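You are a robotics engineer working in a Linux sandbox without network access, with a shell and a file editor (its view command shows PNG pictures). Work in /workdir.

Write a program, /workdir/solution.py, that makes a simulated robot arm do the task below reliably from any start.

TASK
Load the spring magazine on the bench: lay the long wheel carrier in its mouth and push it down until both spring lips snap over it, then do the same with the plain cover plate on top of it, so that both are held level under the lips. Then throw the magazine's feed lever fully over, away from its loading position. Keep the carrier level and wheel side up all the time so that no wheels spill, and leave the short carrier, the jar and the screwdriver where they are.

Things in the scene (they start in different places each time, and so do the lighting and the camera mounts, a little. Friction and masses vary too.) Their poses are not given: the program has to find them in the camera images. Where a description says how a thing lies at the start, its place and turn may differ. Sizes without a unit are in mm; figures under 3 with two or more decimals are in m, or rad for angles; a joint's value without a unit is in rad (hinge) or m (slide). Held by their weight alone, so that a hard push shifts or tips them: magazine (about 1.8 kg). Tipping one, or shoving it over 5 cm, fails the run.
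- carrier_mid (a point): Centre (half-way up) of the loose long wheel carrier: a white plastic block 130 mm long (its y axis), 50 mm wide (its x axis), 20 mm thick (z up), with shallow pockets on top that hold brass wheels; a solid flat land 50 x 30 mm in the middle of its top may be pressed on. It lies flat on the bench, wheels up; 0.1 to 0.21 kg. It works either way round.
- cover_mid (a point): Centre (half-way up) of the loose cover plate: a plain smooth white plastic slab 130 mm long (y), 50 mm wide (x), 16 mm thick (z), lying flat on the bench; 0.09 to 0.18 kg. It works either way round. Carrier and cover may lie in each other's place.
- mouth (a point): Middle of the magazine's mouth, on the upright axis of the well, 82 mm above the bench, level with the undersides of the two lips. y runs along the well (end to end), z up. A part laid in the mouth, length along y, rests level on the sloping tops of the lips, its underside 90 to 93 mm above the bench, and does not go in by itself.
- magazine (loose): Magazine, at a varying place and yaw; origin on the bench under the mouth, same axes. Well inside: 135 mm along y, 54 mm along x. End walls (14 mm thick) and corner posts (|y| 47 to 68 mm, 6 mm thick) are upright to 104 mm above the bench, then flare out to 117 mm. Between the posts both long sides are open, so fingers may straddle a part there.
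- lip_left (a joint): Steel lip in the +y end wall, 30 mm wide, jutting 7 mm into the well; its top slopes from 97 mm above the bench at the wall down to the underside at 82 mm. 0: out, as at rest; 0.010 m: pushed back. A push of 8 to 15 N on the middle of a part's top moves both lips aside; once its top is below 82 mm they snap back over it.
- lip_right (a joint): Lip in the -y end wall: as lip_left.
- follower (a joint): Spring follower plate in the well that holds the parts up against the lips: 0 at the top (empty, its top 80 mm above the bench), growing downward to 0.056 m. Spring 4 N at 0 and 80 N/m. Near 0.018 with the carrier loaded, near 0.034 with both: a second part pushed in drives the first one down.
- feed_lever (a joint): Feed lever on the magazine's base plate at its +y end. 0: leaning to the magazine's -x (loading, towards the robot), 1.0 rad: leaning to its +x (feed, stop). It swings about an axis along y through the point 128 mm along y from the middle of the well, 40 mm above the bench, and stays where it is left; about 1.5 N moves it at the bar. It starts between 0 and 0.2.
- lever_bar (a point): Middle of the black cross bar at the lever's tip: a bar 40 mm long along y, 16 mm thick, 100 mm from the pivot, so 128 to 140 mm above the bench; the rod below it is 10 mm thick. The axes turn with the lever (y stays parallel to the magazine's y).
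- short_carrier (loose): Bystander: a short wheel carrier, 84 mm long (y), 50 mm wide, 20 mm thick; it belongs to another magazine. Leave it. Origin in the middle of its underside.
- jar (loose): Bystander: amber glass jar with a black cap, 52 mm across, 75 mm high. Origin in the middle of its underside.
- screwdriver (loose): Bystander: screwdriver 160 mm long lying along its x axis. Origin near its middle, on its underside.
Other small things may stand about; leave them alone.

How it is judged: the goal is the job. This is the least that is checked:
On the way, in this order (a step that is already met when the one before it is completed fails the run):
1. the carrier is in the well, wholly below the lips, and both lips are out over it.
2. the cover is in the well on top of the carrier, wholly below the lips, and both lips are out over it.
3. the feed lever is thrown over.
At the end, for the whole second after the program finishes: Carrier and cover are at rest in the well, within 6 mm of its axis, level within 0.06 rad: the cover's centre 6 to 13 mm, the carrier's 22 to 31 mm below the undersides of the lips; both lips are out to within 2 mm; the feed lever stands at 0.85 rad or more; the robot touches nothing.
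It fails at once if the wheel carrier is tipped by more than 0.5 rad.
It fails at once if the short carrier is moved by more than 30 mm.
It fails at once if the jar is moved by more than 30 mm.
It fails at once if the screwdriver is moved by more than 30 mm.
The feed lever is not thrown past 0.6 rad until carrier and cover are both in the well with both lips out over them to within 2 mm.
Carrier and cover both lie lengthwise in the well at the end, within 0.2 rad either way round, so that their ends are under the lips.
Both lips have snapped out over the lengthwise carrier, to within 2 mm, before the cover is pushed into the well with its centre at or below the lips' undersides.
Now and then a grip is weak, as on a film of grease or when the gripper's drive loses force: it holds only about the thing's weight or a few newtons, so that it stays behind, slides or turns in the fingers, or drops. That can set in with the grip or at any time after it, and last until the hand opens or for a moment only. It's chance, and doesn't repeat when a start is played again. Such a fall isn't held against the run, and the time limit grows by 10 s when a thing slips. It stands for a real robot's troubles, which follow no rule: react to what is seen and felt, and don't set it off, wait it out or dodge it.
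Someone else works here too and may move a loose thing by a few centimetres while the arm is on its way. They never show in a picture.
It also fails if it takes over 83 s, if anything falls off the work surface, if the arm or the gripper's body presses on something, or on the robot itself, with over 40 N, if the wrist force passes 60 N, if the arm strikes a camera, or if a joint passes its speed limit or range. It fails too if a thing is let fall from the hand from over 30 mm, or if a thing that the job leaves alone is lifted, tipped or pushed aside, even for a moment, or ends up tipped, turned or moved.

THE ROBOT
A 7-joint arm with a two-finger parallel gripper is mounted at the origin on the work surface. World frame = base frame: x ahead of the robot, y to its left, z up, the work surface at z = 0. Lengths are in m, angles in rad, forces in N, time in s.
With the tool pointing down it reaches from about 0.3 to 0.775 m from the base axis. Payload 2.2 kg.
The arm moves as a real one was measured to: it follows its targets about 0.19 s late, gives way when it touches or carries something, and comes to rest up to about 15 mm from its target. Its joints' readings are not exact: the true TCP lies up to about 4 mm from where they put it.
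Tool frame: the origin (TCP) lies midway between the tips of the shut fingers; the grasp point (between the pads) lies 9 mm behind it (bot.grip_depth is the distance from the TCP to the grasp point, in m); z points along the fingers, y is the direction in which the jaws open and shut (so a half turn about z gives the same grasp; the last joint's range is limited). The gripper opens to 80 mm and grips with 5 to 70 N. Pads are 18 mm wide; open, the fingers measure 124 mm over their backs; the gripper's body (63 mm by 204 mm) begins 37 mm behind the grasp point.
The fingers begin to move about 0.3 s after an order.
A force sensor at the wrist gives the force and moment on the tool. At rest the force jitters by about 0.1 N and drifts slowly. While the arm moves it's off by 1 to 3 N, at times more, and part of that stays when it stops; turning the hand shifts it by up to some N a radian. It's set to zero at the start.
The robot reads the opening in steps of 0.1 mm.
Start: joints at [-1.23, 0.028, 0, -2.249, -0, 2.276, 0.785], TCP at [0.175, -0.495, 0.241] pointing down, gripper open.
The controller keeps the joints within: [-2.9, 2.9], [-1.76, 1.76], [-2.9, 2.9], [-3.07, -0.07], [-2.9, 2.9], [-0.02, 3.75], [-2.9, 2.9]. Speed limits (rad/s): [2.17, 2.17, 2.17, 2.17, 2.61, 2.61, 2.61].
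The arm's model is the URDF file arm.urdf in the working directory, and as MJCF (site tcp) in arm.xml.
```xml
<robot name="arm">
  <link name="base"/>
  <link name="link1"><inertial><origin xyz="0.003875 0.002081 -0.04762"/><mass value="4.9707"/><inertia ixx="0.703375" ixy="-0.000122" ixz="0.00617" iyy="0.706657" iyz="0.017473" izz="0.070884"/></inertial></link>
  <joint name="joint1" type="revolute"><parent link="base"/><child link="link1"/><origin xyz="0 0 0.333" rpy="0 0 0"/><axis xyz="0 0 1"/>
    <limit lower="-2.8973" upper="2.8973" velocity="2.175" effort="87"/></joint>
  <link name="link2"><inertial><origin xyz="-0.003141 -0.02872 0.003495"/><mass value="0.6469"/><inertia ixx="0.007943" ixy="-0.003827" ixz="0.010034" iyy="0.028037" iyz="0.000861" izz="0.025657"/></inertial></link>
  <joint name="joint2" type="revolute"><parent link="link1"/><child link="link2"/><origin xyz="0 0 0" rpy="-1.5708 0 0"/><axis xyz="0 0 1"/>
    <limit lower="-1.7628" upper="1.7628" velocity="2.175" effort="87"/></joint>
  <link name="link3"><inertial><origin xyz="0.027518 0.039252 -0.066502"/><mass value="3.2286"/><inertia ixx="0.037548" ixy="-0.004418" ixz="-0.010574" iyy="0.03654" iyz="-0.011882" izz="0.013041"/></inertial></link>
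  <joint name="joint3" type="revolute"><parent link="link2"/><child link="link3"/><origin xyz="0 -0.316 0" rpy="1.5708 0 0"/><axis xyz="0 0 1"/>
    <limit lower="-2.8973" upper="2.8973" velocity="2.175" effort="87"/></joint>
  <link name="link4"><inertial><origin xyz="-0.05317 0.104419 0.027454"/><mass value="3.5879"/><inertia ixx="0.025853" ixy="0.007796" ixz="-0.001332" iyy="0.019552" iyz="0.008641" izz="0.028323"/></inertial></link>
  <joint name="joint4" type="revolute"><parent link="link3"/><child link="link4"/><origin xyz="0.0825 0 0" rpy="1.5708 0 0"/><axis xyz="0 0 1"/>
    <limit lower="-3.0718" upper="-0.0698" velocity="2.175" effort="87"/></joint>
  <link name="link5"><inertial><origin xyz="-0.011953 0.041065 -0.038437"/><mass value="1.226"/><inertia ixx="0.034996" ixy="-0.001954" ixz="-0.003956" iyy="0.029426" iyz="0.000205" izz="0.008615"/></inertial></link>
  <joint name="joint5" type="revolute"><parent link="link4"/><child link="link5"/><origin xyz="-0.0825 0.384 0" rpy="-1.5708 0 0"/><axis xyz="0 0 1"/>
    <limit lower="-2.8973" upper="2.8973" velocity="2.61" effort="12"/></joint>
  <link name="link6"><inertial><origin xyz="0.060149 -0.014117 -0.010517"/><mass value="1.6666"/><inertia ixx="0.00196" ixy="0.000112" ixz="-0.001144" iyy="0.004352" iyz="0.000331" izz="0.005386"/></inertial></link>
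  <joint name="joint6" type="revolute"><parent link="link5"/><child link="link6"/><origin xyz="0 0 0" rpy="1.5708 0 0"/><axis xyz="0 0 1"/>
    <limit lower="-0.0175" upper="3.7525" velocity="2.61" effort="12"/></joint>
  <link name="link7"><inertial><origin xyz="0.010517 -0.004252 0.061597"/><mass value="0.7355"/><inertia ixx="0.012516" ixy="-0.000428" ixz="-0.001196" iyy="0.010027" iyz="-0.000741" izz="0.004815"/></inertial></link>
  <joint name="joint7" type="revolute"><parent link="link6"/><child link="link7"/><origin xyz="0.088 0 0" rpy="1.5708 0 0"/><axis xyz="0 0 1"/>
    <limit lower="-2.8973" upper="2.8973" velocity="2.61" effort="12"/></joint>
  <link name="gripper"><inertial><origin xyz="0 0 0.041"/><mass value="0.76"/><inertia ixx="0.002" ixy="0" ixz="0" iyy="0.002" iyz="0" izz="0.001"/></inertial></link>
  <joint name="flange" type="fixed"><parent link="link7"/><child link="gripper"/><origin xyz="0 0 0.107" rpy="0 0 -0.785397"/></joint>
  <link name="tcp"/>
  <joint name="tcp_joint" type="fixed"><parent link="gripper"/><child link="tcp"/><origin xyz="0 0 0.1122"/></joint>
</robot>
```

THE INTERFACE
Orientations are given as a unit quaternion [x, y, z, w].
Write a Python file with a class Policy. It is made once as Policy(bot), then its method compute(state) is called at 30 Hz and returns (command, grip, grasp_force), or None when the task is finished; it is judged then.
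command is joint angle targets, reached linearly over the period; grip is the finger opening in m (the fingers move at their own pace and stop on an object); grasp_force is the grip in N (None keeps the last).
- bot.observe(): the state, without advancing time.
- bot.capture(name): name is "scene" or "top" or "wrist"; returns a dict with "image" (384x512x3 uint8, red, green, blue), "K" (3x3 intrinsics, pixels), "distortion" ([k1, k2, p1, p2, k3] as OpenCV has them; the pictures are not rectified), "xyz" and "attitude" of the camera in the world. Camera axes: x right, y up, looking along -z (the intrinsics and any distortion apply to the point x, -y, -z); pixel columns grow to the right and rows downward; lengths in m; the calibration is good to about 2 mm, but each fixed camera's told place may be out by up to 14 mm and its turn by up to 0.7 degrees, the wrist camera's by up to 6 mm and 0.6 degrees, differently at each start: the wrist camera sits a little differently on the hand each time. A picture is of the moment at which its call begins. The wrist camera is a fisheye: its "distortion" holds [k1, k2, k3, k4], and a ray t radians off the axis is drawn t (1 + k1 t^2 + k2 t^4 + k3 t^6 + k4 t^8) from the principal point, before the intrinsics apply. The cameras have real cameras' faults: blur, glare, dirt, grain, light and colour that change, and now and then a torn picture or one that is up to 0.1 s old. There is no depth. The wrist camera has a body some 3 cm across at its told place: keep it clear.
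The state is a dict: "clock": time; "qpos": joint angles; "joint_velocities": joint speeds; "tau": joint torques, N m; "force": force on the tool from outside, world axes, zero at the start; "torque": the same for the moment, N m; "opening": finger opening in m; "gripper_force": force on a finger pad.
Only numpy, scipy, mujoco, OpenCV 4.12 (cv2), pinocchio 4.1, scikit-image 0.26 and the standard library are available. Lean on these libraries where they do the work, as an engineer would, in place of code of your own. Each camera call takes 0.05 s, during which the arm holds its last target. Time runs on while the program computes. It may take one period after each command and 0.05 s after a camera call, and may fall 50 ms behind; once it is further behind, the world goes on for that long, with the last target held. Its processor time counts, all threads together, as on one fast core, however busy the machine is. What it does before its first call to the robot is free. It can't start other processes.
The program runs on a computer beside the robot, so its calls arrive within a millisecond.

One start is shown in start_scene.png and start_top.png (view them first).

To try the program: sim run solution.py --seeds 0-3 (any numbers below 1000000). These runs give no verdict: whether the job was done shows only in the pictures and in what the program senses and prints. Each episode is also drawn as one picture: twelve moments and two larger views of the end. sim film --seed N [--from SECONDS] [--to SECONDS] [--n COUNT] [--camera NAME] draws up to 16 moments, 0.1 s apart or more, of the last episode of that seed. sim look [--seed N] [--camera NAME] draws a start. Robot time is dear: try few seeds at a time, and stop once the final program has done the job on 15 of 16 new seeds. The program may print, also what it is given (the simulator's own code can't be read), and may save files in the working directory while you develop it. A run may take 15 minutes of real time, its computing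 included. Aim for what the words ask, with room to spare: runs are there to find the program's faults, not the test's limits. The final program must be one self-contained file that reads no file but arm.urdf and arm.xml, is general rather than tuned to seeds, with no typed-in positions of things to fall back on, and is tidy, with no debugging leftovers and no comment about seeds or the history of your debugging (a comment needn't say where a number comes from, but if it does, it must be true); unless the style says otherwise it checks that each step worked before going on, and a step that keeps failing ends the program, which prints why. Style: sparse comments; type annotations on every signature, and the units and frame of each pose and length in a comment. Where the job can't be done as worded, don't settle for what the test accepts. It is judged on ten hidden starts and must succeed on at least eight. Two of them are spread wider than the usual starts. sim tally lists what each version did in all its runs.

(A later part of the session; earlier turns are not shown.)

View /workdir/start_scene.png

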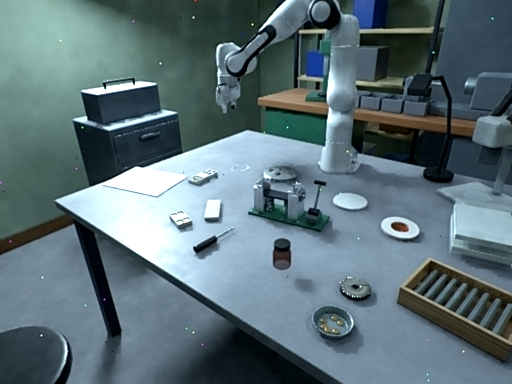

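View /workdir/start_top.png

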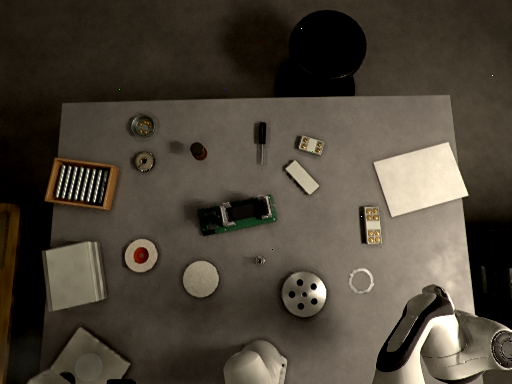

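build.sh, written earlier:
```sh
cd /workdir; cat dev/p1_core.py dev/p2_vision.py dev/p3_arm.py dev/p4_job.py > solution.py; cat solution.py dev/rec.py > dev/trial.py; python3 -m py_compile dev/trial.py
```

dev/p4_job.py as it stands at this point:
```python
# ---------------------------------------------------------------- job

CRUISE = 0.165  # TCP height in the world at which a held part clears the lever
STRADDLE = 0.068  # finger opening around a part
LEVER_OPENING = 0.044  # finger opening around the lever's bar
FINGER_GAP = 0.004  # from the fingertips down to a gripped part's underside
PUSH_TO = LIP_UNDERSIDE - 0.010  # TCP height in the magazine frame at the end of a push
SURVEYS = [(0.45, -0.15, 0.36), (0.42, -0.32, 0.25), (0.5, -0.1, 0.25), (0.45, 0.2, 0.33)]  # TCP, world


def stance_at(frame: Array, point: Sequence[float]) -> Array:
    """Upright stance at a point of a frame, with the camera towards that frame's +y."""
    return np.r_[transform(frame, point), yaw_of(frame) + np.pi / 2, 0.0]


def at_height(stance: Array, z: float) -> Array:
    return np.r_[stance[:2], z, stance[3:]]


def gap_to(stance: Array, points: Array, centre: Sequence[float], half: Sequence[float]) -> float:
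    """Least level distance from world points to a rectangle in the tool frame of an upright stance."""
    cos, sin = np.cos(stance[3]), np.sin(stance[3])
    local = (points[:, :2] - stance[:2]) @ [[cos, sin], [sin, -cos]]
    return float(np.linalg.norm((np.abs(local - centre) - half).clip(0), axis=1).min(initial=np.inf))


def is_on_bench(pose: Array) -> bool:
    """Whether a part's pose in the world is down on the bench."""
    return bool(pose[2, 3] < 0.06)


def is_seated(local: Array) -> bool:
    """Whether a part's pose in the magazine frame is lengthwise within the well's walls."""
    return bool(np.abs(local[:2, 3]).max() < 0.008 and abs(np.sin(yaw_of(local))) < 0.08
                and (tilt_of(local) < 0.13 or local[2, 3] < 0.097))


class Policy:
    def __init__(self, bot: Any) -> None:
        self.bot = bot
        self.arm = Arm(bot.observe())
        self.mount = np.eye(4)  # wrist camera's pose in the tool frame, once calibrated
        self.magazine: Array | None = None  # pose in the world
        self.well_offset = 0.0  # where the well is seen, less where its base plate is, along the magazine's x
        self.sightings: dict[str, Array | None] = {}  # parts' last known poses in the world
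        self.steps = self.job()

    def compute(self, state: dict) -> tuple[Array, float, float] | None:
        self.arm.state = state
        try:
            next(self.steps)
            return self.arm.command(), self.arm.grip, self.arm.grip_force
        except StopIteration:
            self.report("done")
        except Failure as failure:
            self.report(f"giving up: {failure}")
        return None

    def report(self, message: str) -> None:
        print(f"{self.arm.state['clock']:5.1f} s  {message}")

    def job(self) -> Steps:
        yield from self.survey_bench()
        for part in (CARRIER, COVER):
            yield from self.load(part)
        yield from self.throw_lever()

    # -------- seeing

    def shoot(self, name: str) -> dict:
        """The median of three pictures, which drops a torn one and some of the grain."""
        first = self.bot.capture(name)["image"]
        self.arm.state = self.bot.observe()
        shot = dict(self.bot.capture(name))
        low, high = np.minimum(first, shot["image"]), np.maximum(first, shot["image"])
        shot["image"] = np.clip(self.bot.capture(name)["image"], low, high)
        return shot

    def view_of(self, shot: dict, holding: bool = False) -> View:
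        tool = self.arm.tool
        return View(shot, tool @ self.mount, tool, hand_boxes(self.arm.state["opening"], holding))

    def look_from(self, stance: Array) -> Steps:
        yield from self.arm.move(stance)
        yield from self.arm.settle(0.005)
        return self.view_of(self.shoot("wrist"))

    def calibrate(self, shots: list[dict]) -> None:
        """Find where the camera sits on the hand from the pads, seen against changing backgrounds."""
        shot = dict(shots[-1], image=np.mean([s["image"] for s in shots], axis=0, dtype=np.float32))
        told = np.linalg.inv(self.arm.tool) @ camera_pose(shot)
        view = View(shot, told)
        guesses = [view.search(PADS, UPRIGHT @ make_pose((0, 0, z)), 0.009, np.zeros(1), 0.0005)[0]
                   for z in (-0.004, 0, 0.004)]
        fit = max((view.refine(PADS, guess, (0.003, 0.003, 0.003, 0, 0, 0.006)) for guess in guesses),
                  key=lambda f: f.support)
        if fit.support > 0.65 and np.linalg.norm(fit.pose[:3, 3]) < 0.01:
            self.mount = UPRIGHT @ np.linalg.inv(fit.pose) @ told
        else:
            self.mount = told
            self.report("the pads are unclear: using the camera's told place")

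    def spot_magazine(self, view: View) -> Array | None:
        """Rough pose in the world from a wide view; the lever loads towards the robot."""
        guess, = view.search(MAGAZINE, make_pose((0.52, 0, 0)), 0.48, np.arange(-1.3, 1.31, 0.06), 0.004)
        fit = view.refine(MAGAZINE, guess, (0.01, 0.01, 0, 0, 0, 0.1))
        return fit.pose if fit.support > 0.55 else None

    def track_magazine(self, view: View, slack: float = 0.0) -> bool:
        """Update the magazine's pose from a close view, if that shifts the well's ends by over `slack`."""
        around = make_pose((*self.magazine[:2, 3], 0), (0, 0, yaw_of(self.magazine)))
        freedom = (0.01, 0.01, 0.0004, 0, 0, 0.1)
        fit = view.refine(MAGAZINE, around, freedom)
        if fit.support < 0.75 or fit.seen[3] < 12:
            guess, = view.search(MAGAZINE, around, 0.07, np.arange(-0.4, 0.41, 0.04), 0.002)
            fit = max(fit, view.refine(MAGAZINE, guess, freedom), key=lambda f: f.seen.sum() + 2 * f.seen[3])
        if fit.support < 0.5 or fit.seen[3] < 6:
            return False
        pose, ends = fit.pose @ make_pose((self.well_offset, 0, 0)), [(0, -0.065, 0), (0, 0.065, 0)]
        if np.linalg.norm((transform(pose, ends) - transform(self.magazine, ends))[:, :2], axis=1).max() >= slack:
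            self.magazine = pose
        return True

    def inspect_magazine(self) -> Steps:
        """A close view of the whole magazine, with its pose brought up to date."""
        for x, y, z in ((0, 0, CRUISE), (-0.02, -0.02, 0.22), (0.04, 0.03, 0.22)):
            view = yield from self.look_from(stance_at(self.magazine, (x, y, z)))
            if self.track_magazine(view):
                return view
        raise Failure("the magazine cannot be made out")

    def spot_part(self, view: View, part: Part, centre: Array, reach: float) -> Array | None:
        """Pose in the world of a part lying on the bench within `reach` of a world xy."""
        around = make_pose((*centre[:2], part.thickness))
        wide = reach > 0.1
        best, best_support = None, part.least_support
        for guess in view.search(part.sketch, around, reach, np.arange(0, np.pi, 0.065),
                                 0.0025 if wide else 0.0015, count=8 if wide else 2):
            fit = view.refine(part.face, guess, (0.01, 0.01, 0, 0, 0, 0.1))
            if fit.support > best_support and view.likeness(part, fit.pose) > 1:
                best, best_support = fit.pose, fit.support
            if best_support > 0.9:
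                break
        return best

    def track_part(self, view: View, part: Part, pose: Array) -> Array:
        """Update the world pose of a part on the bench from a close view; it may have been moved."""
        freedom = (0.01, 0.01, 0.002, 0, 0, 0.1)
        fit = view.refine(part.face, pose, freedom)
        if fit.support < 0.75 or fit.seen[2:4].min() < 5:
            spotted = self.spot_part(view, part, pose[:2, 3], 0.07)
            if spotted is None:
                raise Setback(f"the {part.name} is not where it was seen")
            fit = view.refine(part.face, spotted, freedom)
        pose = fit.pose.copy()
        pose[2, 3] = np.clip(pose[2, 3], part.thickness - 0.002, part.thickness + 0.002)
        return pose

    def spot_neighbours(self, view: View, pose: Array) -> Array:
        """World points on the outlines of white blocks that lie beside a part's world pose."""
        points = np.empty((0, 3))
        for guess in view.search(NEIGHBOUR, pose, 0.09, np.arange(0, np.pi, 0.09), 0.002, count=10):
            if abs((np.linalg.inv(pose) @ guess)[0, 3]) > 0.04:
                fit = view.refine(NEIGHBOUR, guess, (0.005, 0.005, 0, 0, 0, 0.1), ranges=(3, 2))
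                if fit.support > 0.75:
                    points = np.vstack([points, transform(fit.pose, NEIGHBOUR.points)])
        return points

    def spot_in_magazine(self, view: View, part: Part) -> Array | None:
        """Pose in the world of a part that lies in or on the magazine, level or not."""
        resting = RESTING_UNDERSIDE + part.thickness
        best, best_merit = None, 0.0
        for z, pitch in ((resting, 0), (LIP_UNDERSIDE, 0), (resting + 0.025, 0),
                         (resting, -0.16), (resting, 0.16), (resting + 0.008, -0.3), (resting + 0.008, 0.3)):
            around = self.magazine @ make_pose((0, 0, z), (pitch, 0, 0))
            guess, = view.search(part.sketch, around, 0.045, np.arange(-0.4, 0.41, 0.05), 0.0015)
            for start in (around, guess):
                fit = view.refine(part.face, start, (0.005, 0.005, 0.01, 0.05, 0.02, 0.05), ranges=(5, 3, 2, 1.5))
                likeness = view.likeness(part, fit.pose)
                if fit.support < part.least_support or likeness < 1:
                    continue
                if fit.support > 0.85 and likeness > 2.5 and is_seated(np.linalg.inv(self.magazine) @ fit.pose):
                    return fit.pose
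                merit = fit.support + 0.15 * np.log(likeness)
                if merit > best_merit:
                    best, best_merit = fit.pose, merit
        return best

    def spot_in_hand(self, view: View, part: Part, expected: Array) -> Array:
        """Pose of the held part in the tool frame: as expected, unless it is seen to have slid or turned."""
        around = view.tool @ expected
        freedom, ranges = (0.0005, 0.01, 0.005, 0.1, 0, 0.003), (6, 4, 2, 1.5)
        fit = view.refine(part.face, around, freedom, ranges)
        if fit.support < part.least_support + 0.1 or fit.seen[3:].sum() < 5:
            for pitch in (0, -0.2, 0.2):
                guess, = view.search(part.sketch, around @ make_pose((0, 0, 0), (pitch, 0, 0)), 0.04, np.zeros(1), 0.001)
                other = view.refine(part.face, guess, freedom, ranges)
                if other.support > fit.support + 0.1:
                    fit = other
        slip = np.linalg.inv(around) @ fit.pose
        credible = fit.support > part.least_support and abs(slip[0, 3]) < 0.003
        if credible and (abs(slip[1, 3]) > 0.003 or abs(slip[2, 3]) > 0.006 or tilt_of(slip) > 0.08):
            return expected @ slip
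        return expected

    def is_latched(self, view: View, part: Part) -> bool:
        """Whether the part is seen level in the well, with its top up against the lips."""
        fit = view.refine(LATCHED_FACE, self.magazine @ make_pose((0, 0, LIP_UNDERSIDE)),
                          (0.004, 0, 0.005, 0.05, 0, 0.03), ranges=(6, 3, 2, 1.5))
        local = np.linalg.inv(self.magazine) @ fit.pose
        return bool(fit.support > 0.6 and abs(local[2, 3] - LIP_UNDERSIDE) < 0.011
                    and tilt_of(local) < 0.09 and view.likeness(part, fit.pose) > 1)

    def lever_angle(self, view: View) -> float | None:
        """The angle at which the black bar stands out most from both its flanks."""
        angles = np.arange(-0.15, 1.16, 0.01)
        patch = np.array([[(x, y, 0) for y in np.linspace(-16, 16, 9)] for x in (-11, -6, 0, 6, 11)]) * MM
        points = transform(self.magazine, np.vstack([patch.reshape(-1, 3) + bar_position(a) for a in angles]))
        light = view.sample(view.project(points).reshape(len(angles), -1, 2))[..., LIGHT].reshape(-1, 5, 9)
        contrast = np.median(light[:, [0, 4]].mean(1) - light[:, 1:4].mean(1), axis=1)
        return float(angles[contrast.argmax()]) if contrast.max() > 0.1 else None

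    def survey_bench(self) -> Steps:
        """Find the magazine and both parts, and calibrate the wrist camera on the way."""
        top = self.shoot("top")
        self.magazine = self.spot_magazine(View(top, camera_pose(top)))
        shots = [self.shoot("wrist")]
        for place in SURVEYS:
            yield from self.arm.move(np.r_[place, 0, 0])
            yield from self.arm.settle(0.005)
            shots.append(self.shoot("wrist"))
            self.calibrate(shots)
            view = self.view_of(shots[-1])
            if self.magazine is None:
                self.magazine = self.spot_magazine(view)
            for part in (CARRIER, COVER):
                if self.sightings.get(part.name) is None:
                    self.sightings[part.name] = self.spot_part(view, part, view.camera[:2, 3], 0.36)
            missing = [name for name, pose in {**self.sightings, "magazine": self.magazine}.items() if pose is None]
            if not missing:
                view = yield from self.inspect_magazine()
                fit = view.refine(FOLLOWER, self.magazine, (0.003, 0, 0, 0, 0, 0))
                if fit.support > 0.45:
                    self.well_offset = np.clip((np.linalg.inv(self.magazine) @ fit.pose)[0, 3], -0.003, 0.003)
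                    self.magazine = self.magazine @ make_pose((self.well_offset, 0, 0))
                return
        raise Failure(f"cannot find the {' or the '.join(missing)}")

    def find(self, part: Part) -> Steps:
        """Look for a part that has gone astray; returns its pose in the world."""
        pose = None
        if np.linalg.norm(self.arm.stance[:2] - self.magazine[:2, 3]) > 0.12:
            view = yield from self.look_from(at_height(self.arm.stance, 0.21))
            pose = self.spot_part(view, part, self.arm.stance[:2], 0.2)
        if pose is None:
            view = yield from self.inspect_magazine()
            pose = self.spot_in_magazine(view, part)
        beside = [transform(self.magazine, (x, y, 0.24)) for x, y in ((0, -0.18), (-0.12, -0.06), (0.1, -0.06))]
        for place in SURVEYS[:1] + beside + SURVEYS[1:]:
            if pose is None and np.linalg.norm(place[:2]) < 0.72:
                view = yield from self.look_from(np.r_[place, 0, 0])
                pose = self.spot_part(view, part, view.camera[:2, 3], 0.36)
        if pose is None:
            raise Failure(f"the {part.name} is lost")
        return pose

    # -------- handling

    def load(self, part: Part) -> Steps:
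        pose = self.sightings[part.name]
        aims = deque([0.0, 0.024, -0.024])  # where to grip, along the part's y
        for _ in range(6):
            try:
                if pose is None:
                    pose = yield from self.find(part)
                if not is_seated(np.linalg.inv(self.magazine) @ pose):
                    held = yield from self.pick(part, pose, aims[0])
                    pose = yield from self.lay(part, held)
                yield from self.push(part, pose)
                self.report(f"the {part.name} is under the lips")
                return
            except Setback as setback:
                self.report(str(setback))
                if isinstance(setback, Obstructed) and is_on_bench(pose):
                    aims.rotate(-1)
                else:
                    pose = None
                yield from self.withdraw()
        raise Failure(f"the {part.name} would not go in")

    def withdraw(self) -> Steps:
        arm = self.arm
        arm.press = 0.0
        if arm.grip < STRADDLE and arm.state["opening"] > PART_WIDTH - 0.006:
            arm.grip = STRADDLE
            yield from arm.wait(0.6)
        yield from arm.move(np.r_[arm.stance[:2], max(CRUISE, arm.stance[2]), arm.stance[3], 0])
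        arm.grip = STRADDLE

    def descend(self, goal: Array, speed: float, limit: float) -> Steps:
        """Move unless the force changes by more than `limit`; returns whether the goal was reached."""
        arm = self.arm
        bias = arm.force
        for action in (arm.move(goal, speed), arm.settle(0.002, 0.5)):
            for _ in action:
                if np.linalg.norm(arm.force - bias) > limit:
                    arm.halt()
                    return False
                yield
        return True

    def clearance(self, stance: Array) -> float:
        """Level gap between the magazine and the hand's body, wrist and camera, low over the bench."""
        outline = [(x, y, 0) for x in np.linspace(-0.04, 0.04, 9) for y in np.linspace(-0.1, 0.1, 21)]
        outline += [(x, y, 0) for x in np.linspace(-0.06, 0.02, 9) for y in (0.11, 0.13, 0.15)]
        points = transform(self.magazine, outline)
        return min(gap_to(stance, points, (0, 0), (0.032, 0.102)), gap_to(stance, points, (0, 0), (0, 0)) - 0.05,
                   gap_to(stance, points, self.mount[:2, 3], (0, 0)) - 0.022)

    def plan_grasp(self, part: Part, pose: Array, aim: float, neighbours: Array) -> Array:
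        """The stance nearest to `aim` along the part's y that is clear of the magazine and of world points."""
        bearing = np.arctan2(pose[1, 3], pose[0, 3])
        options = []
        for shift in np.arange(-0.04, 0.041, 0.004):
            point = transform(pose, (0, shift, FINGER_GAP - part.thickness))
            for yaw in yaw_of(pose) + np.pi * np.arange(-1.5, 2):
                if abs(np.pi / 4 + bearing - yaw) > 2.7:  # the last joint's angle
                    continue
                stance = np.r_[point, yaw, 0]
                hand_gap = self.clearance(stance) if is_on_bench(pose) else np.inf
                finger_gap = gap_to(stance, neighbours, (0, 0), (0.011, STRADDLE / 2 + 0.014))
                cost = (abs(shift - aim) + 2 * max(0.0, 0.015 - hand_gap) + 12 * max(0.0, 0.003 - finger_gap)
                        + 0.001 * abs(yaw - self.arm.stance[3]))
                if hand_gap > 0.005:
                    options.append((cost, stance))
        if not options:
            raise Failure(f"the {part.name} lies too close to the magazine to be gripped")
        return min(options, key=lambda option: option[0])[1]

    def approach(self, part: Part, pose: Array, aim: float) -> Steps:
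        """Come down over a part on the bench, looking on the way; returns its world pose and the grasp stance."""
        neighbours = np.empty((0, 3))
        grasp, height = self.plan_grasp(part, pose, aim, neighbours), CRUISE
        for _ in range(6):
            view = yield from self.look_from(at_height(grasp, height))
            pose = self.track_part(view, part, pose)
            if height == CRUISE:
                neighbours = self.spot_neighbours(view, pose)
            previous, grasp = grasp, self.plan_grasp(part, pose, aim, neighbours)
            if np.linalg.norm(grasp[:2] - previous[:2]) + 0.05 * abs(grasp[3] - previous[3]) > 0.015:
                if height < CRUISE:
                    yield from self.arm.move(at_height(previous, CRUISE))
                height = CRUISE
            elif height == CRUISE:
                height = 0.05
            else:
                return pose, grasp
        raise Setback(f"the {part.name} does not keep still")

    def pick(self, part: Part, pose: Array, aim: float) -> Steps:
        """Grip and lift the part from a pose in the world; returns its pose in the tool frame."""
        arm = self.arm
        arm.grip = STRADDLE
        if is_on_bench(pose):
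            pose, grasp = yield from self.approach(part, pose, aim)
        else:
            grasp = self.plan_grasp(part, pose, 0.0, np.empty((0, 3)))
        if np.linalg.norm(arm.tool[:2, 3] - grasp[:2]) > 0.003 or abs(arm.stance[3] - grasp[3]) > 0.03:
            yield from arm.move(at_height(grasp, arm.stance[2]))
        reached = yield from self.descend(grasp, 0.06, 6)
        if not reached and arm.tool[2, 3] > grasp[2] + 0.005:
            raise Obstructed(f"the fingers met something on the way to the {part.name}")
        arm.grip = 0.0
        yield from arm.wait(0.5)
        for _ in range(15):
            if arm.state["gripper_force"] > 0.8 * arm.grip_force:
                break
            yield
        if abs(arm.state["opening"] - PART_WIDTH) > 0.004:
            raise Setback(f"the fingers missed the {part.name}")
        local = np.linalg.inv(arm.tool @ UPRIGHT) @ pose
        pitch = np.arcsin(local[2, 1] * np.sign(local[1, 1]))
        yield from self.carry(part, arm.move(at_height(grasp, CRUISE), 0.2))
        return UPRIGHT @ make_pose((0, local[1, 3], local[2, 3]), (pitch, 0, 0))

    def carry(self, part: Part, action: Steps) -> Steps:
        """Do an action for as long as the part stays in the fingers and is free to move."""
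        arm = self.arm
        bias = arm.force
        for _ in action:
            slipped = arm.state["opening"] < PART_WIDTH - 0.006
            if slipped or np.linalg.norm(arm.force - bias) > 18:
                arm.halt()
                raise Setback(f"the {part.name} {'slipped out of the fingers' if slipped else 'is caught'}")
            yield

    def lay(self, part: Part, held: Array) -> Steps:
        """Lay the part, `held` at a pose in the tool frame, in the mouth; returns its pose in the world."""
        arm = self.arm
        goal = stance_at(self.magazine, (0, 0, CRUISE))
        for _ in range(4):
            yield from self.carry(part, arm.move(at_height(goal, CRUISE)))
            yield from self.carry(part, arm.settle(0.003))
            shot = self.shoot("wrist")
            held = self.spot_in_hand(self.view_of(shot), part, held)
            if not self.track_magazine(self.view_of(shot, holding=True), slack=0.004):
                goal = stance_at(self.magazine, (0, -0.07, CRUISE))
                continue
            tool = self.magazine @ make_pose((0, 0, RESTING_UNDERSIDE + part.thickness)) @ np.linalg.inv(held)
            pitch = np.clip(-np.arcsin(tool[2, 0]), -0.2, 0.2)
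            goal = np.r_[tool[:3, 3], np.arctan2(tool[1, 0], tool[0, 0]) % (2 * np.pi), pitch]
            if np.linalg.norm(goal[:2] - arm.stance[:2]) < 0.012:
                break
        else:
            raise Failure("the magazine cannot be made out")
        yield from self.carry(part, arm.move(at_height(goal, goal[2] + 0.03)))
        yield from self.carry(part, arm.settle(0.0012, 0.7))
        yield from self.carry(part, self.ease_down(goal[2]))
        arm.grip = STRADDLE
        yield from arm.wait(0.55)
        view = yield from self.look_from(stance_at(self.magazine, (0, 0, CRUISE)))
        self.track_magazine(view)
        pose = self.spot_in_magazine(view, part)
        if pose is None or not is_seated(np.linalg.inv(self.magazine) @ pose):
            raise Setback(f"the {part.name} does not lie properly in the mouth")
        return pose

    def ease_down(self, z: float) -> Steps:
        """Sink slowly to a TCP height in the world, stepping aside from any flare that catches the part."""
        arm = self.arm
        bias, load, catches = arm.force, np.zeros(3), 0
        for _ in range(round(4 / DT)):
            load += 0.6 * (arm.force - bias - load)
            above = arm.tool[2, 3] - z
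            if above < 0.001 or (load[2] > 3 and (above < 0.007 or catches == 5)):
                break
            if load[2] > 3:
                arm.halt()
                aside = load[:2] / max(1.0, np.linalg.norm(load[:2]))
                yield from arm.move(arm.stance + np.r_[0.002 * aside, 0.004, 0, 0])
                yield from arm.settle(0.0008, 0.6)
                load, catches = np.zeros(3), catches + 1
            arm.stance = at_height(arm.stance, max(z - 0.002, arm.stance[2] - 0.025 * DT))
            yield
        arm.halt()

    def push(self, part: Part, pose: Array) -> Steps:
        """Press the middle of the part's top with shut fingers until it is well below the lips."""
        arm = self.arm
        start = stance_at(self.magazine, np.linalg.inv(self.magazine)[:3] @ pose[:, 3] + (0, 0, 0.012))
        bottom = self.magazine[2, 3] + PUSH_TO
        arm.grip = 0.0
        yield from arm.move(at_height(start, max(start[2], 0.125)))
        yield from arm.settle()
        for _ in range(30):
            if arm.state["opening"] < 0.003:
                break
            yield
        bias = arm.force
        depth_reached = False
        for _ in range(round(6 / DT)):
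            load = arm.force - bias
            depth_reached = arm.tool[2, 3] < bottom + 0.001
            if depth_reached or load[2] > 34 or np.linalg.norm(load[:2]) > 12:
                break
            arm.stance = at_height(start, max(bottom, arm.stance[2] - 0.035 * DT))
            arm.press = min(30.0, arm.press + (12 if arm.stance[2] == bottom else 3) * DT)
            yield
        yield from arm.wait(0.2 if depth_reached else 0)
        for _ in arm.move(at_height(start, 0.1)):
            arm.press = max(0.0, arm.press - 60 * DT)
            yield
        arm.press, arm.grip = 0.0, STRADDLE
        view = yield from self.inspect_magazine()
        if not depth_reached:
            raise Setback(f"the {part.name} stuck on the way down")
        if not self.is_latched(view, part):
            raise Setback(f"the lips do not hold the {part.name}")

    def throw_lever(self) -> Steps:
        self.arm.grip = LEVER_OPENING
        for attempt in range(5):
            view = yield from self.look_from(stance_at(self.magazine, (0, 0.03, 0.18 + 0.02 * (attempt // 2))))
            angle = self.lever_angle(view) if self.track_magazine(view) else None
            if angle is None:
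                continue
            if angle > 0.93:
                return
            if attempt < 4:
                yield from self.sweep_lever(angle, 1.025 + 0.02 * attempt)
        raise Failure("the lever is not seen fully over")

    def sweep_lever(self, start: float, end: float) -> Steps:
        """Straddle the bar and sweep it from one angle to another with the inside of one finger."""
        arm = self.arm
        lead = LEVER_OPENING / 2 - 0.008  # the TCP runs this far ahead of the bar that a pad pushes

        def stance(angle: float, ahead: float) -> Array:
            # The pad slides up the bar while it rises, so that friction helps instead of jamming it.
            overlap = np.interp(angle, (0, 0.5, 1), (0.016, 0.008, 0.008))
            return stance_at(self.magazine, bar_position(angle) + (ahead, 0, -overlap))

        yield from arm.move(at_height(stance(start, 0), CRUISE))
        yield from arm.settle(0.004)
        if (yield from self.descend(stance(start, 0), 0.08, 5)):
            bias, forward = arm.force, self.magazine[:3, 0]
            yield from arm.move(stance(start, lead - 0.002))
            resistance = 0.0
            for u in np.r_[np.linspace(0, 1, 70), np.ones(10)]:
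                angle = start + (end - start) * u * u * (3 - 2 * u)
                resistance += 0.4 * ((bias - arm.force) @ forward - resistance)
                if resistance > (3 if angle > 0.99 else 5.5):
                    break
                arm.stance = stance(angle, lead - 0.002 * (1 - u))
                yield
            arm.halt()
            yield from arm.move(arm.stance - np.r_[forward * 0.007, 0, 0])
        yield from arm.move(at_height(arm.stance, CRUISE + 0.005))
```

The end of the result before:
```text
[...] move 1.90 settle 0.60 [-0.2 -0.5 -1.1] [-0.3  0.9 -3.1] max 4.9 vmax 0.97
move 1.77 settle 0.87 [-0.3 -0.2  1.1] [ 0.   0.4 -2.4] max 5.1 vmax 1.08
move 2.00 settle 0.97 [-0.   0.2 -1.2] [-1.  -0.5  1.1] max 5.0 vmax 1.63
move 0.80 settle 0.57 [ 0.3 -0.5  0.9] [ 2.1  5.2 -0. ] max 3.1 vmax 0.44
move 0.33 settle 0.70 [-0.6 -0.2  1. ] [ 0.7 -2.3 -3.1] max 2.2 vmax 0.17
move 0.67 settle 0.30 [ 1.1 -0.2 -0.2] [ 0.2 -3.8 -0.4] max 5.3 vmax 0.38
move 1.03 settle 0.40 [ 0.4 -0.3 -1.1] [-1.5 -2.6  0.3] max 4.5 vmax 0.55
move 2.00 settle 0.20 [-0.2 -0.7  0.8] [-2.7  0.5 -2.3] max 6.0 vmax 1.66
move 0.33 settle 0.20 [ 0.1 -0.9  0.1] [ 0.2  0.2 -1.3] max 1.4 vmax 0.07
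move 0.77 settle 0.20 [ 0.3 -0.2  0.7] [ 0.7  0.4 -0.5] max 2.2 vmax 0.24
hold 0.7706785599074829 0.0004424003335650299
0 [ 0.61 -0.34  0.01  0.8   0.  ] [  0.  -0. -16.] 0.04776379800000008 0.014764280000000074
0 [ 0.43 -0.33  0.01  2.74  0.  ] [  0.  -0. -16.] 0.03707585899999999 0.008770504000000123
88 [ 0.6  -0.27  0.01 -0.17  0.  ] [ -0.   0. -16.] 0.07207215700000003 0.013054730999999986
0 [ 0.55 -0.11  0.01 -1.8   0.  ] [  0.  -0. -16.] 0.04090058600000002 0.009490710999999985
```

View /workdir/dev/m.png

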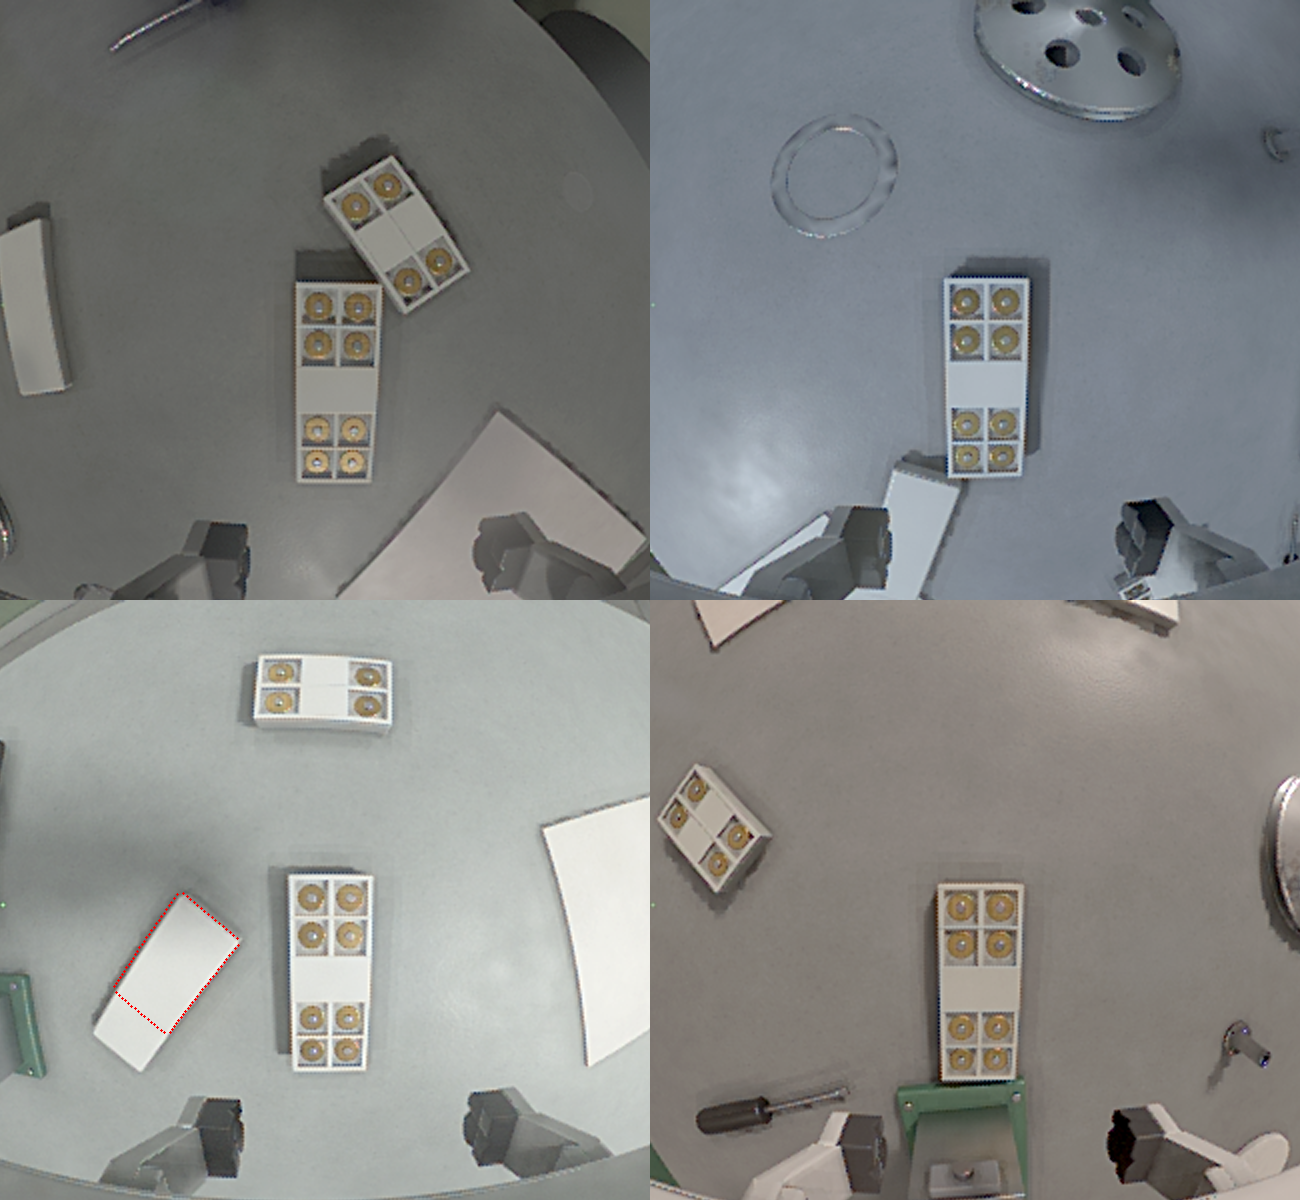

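```bash
cd /workdir; sed -i 's/search(NEIGHBOUR, pose, 0.09,/search(NEIGHBOUR, pose, 0.11,/' dev/p4_job.py; mv data/r_* data/old/; bash dev/build.sh; sim run dev/trial.py --seeds 203-208 | grep -v drawn | tee dev/out.txt; python3 dev/sum.py $(grep -o 'data/r_.*pkl' dev/out.txt) | grep -v 'load/pushFalse.*dur 0.5'
```

```text
seed 203: ran (58.18 s, 1.88 s of it while the program computed)
  peaks (forces smoothed over 0.04 s; joint_speed as a share of its limit): {'wrist_N': 6.33, 'joint_speed': 0.71}; upsets: ['carrier was moved 23 mm at 6.9 s']
  printed:
     23.6 s  the carrier is under the lips
     29.6 s  the cover does not keep still
     48.3 s  the cover is under the lips
     49.2 s  lever 0.05000000000000018
     56.8 s  lever 1.0100000000000011
     56.8 s  done
    saved data/r_216364058.pkl
seed 204: ran (49.19 s, 1.46 s of it while the program computed)
  peaks (forces smoothed over 0.04 s; joint_speed as a share of its limit): {'wrist_N': 6.45, 'joint_speed': 0.49}
  printed:
     23.2 s  the carrier is under the lips
     39.9 s  the cover is under the lips
     40.8 s  lever -0.00999999999999987
     47.8 s  lever 1.000000000000001
     47.8 s  done
    saved data/r_216350702.pkl
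seed 205: ran (56.16 s, 1.82 s of it while the program computed)
  peaks (forces smoothed over 0.04 s; joint_speed as a share of its limit): {'wrist_N': 6.44, 'joint_speed': 0.5}; upsets: ['carrier was moved 21 mm at 7.0 s']
  printed:
     23.5 s  the carrier is under the lips
     29.5 s  the cover slipped out of the fingers
     47.0 s  the cover is under the lips
     47.9 s  lever 0.0700000000000002
     54.8 s  lever 1.0100000000000011
     54.8 s  done
    saved data/r_216364186.pkl
seed 206: ran (49.79 s, 1.48 s of it while the program computed)
  peaks (forces smoothed over 0.04 s; joint_speed as a share of its limit): {'wrist_N': 7.39, 'joint_speed': 0.72}; upsets: ['carrier was moved 22 mm at 6.9 s']
  printed:
     23.5 s  the carrier is under the lips
     40.8 s  the cover is under the lips
     41.6 s  lever 0.1700000000000003
     48.4 s  lever 1.000000000000001
     48.4 s  done
    saved data/r_216351477.pkl
seed 207: ran (49.51 s, 1.69 s of it while the program computed)
  peaks (forces smoothed over 0.04 s; joint_speed as a share of its limit): {'wrist_N': 6.41, 'joint_speed': 0.71}; upsets: ['carrier was moved 16 mm at 6.0 s']
  printed:
     23.1 s  the carrier is under the lips
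     40.2 s  the cover is under the lips
     41.1 s  lever 0.1700000000000003
     48.1 s  lever 0.990000000000001
     48.1 s  done
    saved data/r_216409174.pkl
seed 208: ran (46.78 s, 1.54 s of it while the program computed)
  peaks (forces smoothed over 0.04 s; joint_speed as a share of its limit): {'wrist_N': 7.47, 'joint_speed': 0.72}
  printed:
     22.4 s  the carrier is under the lips
     37.7 s  the cover is under the lips
     38.6 s  lever 0.1700000000000003
     45.4 s  lever 0.990000000000001
     45.4 s  done
    saved data/r_216407886.pkl
6 run
data/r_216364058.pkl end 56.7 ['the cover does not keep still', 'lever 0.05000000000000018', 'lever 1.0100000000000011', 'done']
  mag [640.2   5.6   0.1] yaw -0.212 tilt 0.000 -> [641.7   6.0  -0.0] yaw -0.224 tilt 0.000 min sup 0.88 end 26 pads 1.00 fol ['-0.8 0.89']
   2 2.6 spot_part carrier [ 607.0 -367.8   20.0] yaw 1.500 tilt 0.000 sup 0.89 like 2.3
   2 2.6 spot_part cover [ 669.1 -280.7   16.0] yaw 1.345 tilt 0.000 sup 1.00 like 9.6
   4 7.8 track_part carrier [ 594.9 -343.4   23.0] yaw 1.507 tilt 0.000 sup 0.98 like 3.6
   4 7.8 spot_part carrier [ 593.9 -343.4   20.0] yaw 1.507 tilt 0.000 sup 0.96 like 4.0
   5 8.8 track_part carrier [ 594.9 -343.1   22.9] yaw 1.508 tilt 0.000 sup 0.96 like 4.0
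   6 10.2 track_part carrier [ 595.0 -341.5   22.2] yaw 1.510 tilt 0.000 sup 0.90 like 3.8
   6 10.2 spot_part carrier [ 594.3 -341.8   20.0] yaw 1.512 tilt 0.000 sup 0.83 like 4.2
   7 15.4 spot_in_hand carrier [-0.1  7.6 14.8] yaw 0.000 tilt 0.008 sup 0.65 like 0.3
   8 19.1 spot_in_magazine carrier [  0.8   0.4 114.5] yaw 0.001 tilt 0.016 sup 0.98 like 3.8
   9 23.6 is_latched latched [ 1.9 -0.1 86.1] yaw 0.001 tilt 0.010 sup 0.97 like 3.5
   10 25.9 track_part cover [ 666.6 -277.7   18.1] yaw 1.350 tilt 0.000 sup 1.00 like 14.8
   11 26.7 track_part cover [ 666.2 -277.5   18.6] yaw 1.351 tilt 0.000 sup 0.99 like 15.0
   12 27.4 track_part cover [ 666.5 -277.7   18.7] yaw 1.352 tilt 0.000 sup 1.00 like 11.7
   13 28.1 track_part cover [ 666.3 -277.5   18.5] yaw 1.351 tilt 0.000 sup 1.00 like 16.1
   14 28.9 track_part cover [ 666.5 -277.7   18.6] yaw 1.351 tilt 0.000 sup 1.00 like 13.5
   15 29.6 track_part cover [ 666.2 -277.5   18.7] yaw 1.351 tilt 0.000 sup 1.00 like 16.7
   16 30.9 spot_part cover [ 666.8 -278.3   16.0] yaw 1.351 tilt 0.000 sup 1.00 like 15.4
   17 31.9 track_part cover [ 666.8 -277.7   18.0] yaw 1.350 tilt 0.000 sup 0.99 like 14.0
   18 33.2 track_part cover [ 666.9 -276.2   17.7] yaw 1.350 tilt 0.000 sup 0.99 like 2.8
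   18 33.2 spot_part cover [ 667.1 -276.1   16.0] yaw 1.350 tilt 0.000 sup 0.99 like 2.8
   19 38.5 spot_in_hand cover [-0.4 -0.7  9.9] yaw 0.001 tilt 0.017 sup 0.88 like 1.6
   20 43.5 spot_in_magazine cover [  0.1   0.5 109.2] yaw 0.003 tilt 0.004 sup 0.98 like 7.9
   21 48.3 is_latched latched [ 2.0  0.1 82.2] yaw 0.000 tilt 0.012 sup 0.98 like 2.9
     F load/lay/carryTrue t 16.8 dur 0.8 min [-0.5 -0.3 -1.9] max [1.2 1.9 2.0] zmin 97.9
     F load/pushFalse t 20.0 dur 1.9 min [-0.6 -0.6 -0.2] max [1.9 0.9 6.3] zmin 73.7
     F load/lay/carryTrue t 40.5 dur 1.5 min [-0.6 -0.3 -2.0] max [1.2 1.8 1.5] zmin 96.6
     F load/pushFalse t 45.2 dur 1.5 min [-1.5 -1.0 -0.3] max [2.1 1.7 6.8] zmin 73.5
     F throw_lever/sweep_leverFalse t 51.9 dur 2.7 min [-3.0 -1.2 -0.9] max [1.2 2.2 5.9] zmin 114.8
data/r_216350702.pkl end 47.7 ['lever -0.00999999999999987', 'lever 1.000000000000001', 'done']
  mag [583.9 215.5   0.3] yaw -0.216 tilt 0.000 -> [584.1 216.1   0.5] yaw -0.221 tilt 0.000 min sup 0.91 end 28 pads 1.00 fol ['-0.9 1.00']
   2 2.6 spot_part carrier [ 634.9 -328.9   20.0] yaw 3.015 tilt 0.000 sup 0.88 like 4.7
   2 2.6 spot_part cover [ 640.7 -184.1   16.0] yaw 2.501 tilt 0.000 sup 1.00 like 8.8
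   4 8.3 track_part carrier [ 635.4 -326.1   25.5] yaw 3.020 tilt 0.000 sup 0.98 like 6.0
   5 9.6 track_part carrier [ 635.8 -324.3   23.2] yaw 3.020 tilt 0.000 sup 0.91 like 5.5
   5 9.6 spot_part carrier [ 636.2 -325.0   20.0] yaw 3.022 tilt 0.000 sup 0.61 like 6.2
   6 15.1 spot_in_hand carrier [ 0.1  1.0 17.0] yaw 0.000 tilt 0.023 sup 0.76 like 1.6
   7 18.8 spot_in_magazine carrier [  0.8   1.2 114.5] yaw -0.001 tilt 0.015 sup 0.95 like 5.8
   8 23.2 is_latched latched [ 2.2  0.0 87.3] yaw 0.003 tilt 0.009 sup 0.95 like 4.9
   9 25.4 track_part cover [ 643.4 -181.2   19.2] yaw 2.501 tilt 0.000 sup 1.00 like 11.4
   10 26.7 track_part cover [ 643.6 -179.3   18.3] yaw 2.505 tilt 0.000 sup 0.99 like 2.8
   10 26.7 spot_part cover [ 643.7 -179.5   16.0] yaw 2.508 tilt 0.000 sup 0.91 like 2.9
   11 31.8 spot_in_hand cover [ 1.8 -0.2 25.5] yaw 0.001 tilt 0.009 sup 0.67 like 0.6
   12 35.5 spot_in_magazine cover [  0.5   1.9 110.2] yaw 0.001 tilt 0.008 sup 1.00 like 6.0
   13 39.9 is_latched latched [ 2.3 -0.0 83.5] yaw 0.008 tilt 0.014 sup 0.97 like 1.9
     F load/lay/carryTrue t 16.5 dur 0.8 min [-0.3 -0.7 -1.7] max [1.2 2.1 0.4] zmin 97.5
     F load/pushFalse t 19.7 dur 1.9 min [-0.7 -0.9 -0.4] max [1.9 1.2 5.9] zmin 74.0
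     F load/lay/carryTrue t 33.3 dur 0.8 min [-0.7 -0.7 -1.9] max [0.5 2.8 1.6] zmin 97.4
     F load/pushFalse t 36.4 dur 1.8 min [-1.0 -0.8 -0.3] max [2.5 1.1 7.2] zmin 74.0
     F throw_lever/sweep_leverFalse t 43.3 dur 2.3 min [-4.2 -0.4 -1.9] max [1.2 2.0 5.7] zmin 111.7
data/r_216364186.pkl end 54.7 ['the cover slipped out of the fingers', 'lever 0.0700000000000002', 'lever 1.0100000000000011', 'done']
  mag [618.5 159.2  -0.0] yaw -0.232 tilt 0.000 -> [619.3 159.4   0.1] yaw -0.237 tilt 0.000 min sup 0.89 end 24 pads 1.00 fol ['-1.1 1.00']
   2 2.6 spot_part carrier [ 456.4 -254.6   20.0] yaw 2.587 tilt 0.000 sup 0.97 like 4.0
   2 2.6 spot_part cover [ 607.7 -284.0   16.0] yaw 0.280 tilt 0.000 sup 1.00 like 10.3
   4 8.0 track_part carrier [ 455.8 -270.4   24.0] yaw 2.589 tilt 0.000 sup 0.98 like 5.4
   4 8.0 spot_part carrier [ 455.4 -271.8   20.0] yaw 2.589 tilt 0.000 sup 0.98 like 5.3
   5 8.9 track_part carrier [ 455.6 -270.7   23.3] yaw 2.589 tilt 0.000 sup 0.98 like 5.1
   6 10.3 track_part carrier [ 455.5 -269.0   21.9] yaw 2.590 tilt 0.000 sup 0.85 like 5.1
   6 10.3 spot_part carrier [ 455.5 -269.4   20.0] yaw 2.590 tilt 0.000 sup 0.76 like 5.5
   7 15.4 spot_in_hand carrier [-0.1  0.5 14.2] yaw 0.004 tilt 0.020 sup 0.66 like 1.0
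   8 19.1 spot_in_magazine carrier [  1.1   0.6 114.2] yaw 0.002 tilt 0.010 sup 0.92 like 4.8
   9 23.5 is_latched latched [ 1.7 -0.0 86.0] yaw -0.000 tilt 0.009 sup 0.96 like 4.9
   10 25.7 track_part cover [ 609.0 -280.4   17.8] yaw 0.282 tilt 0.000 sup 1.00 like 7.1
   11 27.1 track_part cover [ 608.5 -278.3   16.2] yaw 0.283 tilt 0.000 sup 1.00 like 3.8
   11 27.1 spot_part cover [ 608.6 -278.2   16.0] yaw 0.282 tilt 0.000 sup 1.00 like 3.8
   12 31.4 spot_part cover [ 611.2 -281.3   16.0] yaw 0.281 tilt 0.000 sup 1.00 like 10.3
   13 32.4 track_part cover [ 611.0 -280.5   17.8] yaw 0.285 tilt 0.000 sup 1.00 like 9.8
   14 33.8 track_part cover [ 610.5 -278.3   16.2] yaw 0.286 tilt 0.000 sup 1.00 like 3.7
   14 33.8 spot_part cover [ 610.5 -278.4   16.0] yaw 0.286 tilt 0.000 sup 1.00 like 3.7
   15 39.0 spot_in_hand cover [ 0.5 -1.5 10.1] yaw 0.010 tilt 0.006 sup 0.97 like 1.4
   16 42.6 spot_in_magazine cover [  1.0   0.8 108.4] yaw 0.001 tilt 0.016 sup 0.98 like 4.1
   17 47.0 is_latched latched [ 1.9 -0.1 81.3] yaw 0.000 tilt 0.031 sup 0.96 like 2.2
     F load/lay/carryTrue t 16.8 dur 0.7 min [-1.0 -0.6 -2.0] max [0.2 1.6 2.1] zmin 98.8
     F load/pushFalse t 19.9 dur 1.9 min [-1.8 -0.6 -0.2] max [2.2 1.0 6.4] zmin 73.3
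     F load/lay/carryTrue t 40.4 dur 0.7 min [-0.5 -0.3 -2.4] max [ 0.6  1.0 -1.0] zmin 97.3
     F load/pushFalse t 43.5 dur 1.8 min [-2.0 -0.5 -0.1] max [2.0 0.9 7.0] zmin 73.4
     F throw_lever/sweep_leverFalse t 50.3 dur 2.3 min [-5.1 -0.8 -1.4] max [0.6 2.1 5.7] zmin 117.2
data/r_216351477.pkl end 48.3 ['lever 0.1700000000000003', 'lever 1.000000000000001', 'done']
  mag [533.0 112.0   0.0] yaw -0.156 tilt 0.000 -> [533.6 112.0   0.1] yaw -0.157 tilt 0.000 min sup 0.84 end 22 pads 0.99 fol ['-0.9 0.98']
   2 2.6 spot_part carrier [ 395.4 -166.2   20.0] yaw 1.283 tilt 0.000 sup 0.99 like 3.4
   2 2.6 spot_part cover [ 498.6 -392.7   16.0] yaw 1.394 tilt 0.000 sup 1.00 like 6.8
   4 8.0 track_part carrier [ 388.0 -141.7   23.9] yaw 1.288 tilt 0.000 sup 0.98 like 5.1
   4 8.0 spot_part carrier [ 389.0 -141.5   20.0] yaw 1.289 tilt 0.000 sup 0.95 like 5.2
   5 9.0 track_part carrier [ 388.1 -141.0   23.8] yaw 1.288 tilt 0.000 sup 0.98 like 5.4
   6 10.3 track_part carrier [ 388.1 -139.5   21.4] yaw 1.290 tilt 0.000 sup 0.95 like 4.4
   6 10.3 spot_part carrier [ 388.5 -139.4   20.0] yaw 1.290 tilt 0.000 sup 0.88 like 4.9
   7 15.5 spot_in_hand carrier [ 0.1  0.8 14.6] yaw 0.001 tilt 0.010 sup 0.71 like 0.6
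   8 19.1 spot_in_magazine carrier [  1.1   0.2 113.6] yaw 0.003 tilt 0.005 sup 0.94 like 5.2
   9 23.5 is_latched latched [ 1.7  0.1 86.8] yaw 0.001 tilt 0.006 sup 0.91 like 4.2
   10 25.9 track_part cover [ 499.2 -389.2   18.7] yaw 1.399 tilt 0.000 sup 1.00 like 6.2
   11 27.2 track_part cover [ 499.4 -387.4   18.1] yaw 1.399 tilt 0.000 sup 1.00 like 2.1
   11 27.2 spot_part cover [ 499.4 -387.6   16.0] yaw 1.398 tilt 0.000 sup 1.00 like 2.1
   12 32.6 spot_in_hand cover [-0.2 -2.0  8.0] yaw 0.008 tilt 0.041 sup 0.72 like 1.1
   13 36.4 spot_in_magazine cover [  1.0   1.1 109.3] yaw 0.003 tilt 0.010 sup 0.97 like 3.8
   14 40.8 is_latched latched [ 1.8  0.0 82.2] yaw 0.004 tilt 0.001 sup 0.94 like 1.5
     F load/lay/carryTrue t 16.9 dur 0.7 min [-0.5 -0.3 -2.5] max [0.8 1.9 0.3] zmin 98.9
     F load/pushFalse t 20.0 dur 1.9 min [-0.9 -1.1 -0.4] max [2.4 0.9 6.3] zmin 73.8
     F load/lay/carryTrue t 34.1 dur 0.8 min [-0.5 -0.4 -1.8] max [1.1 2.1 2.2] zmin 97.2
     F load/pushFalse t 37.2 dur 1.8 min [-1.6 -1.0 -0.2] max [2.2 1.1 8.3] zmin 74.1
     F throw_lever/sweep_leverFalse t 44.0 dur 2.2 min [-4.1 -1.5 -1.3] max [1.6 2.0 6.3] zmin 121.8
data/r_216409174.pkl end 48.1 ['lever 0.1700000000000003', 'lever 0.990000000000001', 'done']
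  mag [450.4  25.5  -0.0] yaw -0.005 tilt 0.000 -> [451.0  26.2   0.0] yaw -0.009 tilt 0.000 min sup 0.79 end 20 pads 1.00 fol ['-0.6 0.93']
   2 2.6 spot_part carrier [ 483.0 -252.0   20.0] yaw 1.539 tilt 0.000 sup 0.98 like 3.0
   2 2.6 spot_part cover [621.4 -65.7  16.0] yaw 1.403 tilt 0.000 sup 1.00 like 7.6
   4 7.3 track_part carrier [ 499.6 -247.4   22.8] yaw 1.546 tilt 0.000 sup 0.95 like 4.5
   4 7.3 spot_part carrier [ 499.1 -247.6   20.0] yaw 1.547 tilt 0.000 sup 0.95 like 4.5
   5 8.2 track_part carrier [ 499.7 -247.3   22.8] yaw 1.545 tilt 0.000 sup 0.95 like 4.3
   6 9.5 track_part carrier [ 499.6 -246.2   22.1] yaw 1.548 tilt 0.000 sup 0.85 like 3.7
   6 9.5 spot_part carrier [ 499.1 -246.4   20.0] yaw 1.546 tilt 0.000 sup 0.74 like 4.3
   7 14.4 spot_in_hand carrier [ 0.3 -0.1 14.9] yaw 0.002 tilt 0.033 sup 0.62 like 0.5
   8 18.2 spot_in_magazine carrier [  1.3   0.2 112.9] yaw 0.004 tilt 0.007 sup 0.93 like 5.0
   9 23.1 is_latched latched [ 1.8 -0.3 86.0] yaw 0.000 tilt 0.004 sup 0.96 like 4.3
   10 25.0 track_part cover [621.0 -62.3  18.2] yaw 1.404 tilt 0.000 sup 1.00 like 8.7
   11 26.4 track_part cover [620.5 -60.5  16.2] yaw 1.407 tilt 0.000 sup 1.00 like 5.2
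   11 26.4 spot_part cover [620.5 -60.5  16.0] yaw 1.407 tilt 0.000 sup 1.00 like 5.2
   12 31.3 spot_in_hand cover [-0.4 -0.4 10.9] yaw 0.000 tilt 0.029 sup 0.63 like 1.3
   13 35.6 spot_in_magazine cover [ -0.2  -0.0 110.1] yaw 0.006 tilt 0.004 sup 0.95 like 4.8
   14 40.2 is_latched latched [ 1.8 -0.1 82.5] yaw 0.006 tilt 0.028 sup 0.97 like 1.6
     F load/lay/carryTrue t 15.9 dur 0.8 min [-1.7 -0.5 -2.7] max [-0.0  1.9  1.4] zmin 97.2
     F load/pushFalse t 19.8 dur 1.6 min [-2.2 -0.6 -0.6] max [1.3 1.9 5.8] zmin 74.3
     F load/lay/carryTrue t 33.3 dur 0.8 min [-0.8 -0.6 -1.7] max [0.2 0.9 0.7] zmin 96.5
     F load/pushFalse t 36.9 dur 1.6 min [-1.4 -1.0 -0.7] max [1.1 1.1 6.7] zmin 73.6
     F throw_lever/sweep_leverFalse t 43.5 dur 2.5 min [-4.5 -1.4 -1.1] max [-0.1  1.5  6.8] zmin 121.0
data/r_216407886.pkl end 45.3 ['lever 0.1700000000000003', 'lever 0.990000000000001', 'done']
  mag [626.1  17.0   0.1] yaw -0.020 tilt 0.000 -> [626.7  17.0   0.8] yaw -0.019 tilt 0.000 min sup 0.81 end 22 pads 0.98 fol ['-0.8 0.98']
   2 2.7 spot_part carrier [ 581.1 -210.0   20.0] yaw 1.327 tilt 0.000 sup 1.00 like 4.4
   2 2.7 spot_part cover [440.9 -95.9  16.0] yaw 0.334 tilt 0.000 sup 1.00 like 5.3
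   4 7.7 track_part carrier [ 579.3 -205.0   23.4] yaw 1.330 tilt 0.000 sup 0.97 like 4.9
   5 9.0 track_part carrier [ 579.4 -204.0   22.2] yaw 1.330 tilt 0.000 sup 0.94 like 4.0
   5 9.0 spot_part carrier [ 580.0 -204.0   20.0] yaw 1.330 tilt 0.000 sup 0.74 like 4.7
   6 14.3 spot_in_hand carrier [-0.2  0.1 16.2] yaw 0.001 tilt 0.018 sup 0.77 like 1.3
   7 17.9 spot_in_magazine carrier [  1.0  -0.0 113.7] yaw 0.000 tilt 0.004 sup 0.92 like 5.4
   8 22.4 is_latched latched [ 1.8 -0.4 85.5] yaw 0.003 tilt 0.003 sup 0.94 like 4.2
   9 24.1 track_part cover [440.7 -89.6  17.3] yaw 0.340 tilt 0.000 sup 1.00 like 5.4
   10 25.4 track_part cover [439.9 -88.1  16.5] yaw 0.341 tilt 0.000 sup 0.98 like 4.5
   11 29.7 spot_in_hand cover [-0.5  1.3 11.0] yaw 0.004 tilt 0.025 sup 0.90 like 1.1
   12 33.4 spot_in_magazine cover [  0.6   0.5 109.9] yaw 0.000 tilt 0.001 sup 0.97 like 4.2
   13 37.7 is_latched latched [ 1.8  0.2 82.2] yaw 0.000 tilt 0.003 sup 0.96 like 1.8
     F load/lay/carryTrue t 15.7 dur 0.7 min [-0.4  0.0 -2.0] max [0.5 2.4 1.5] zmin 97.6
     F load/pushFalse t 18.9 dur 1.9 min [-0.9  0.1  0.0] max [2.7 1.8 7.0] zmin 73.8
     F load/lay/carryTrue t 31.1 dur 0.7 min [-0.6  0.2 -1.5] max [0.7 2.2 1.2] zmin 98.4
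     F load/pushFalse t 34.2 dur 1.9 min [-1.1 -0.4 -0.3] max [2.3 1.9 7.8] zmin 73.5
     F throw_lever/sweep_leverFalse t 41.0 dur 2.2 min [-4.1 -0.4 -0.9] max [1.2 2.5 6.9] zmin 122.2
```

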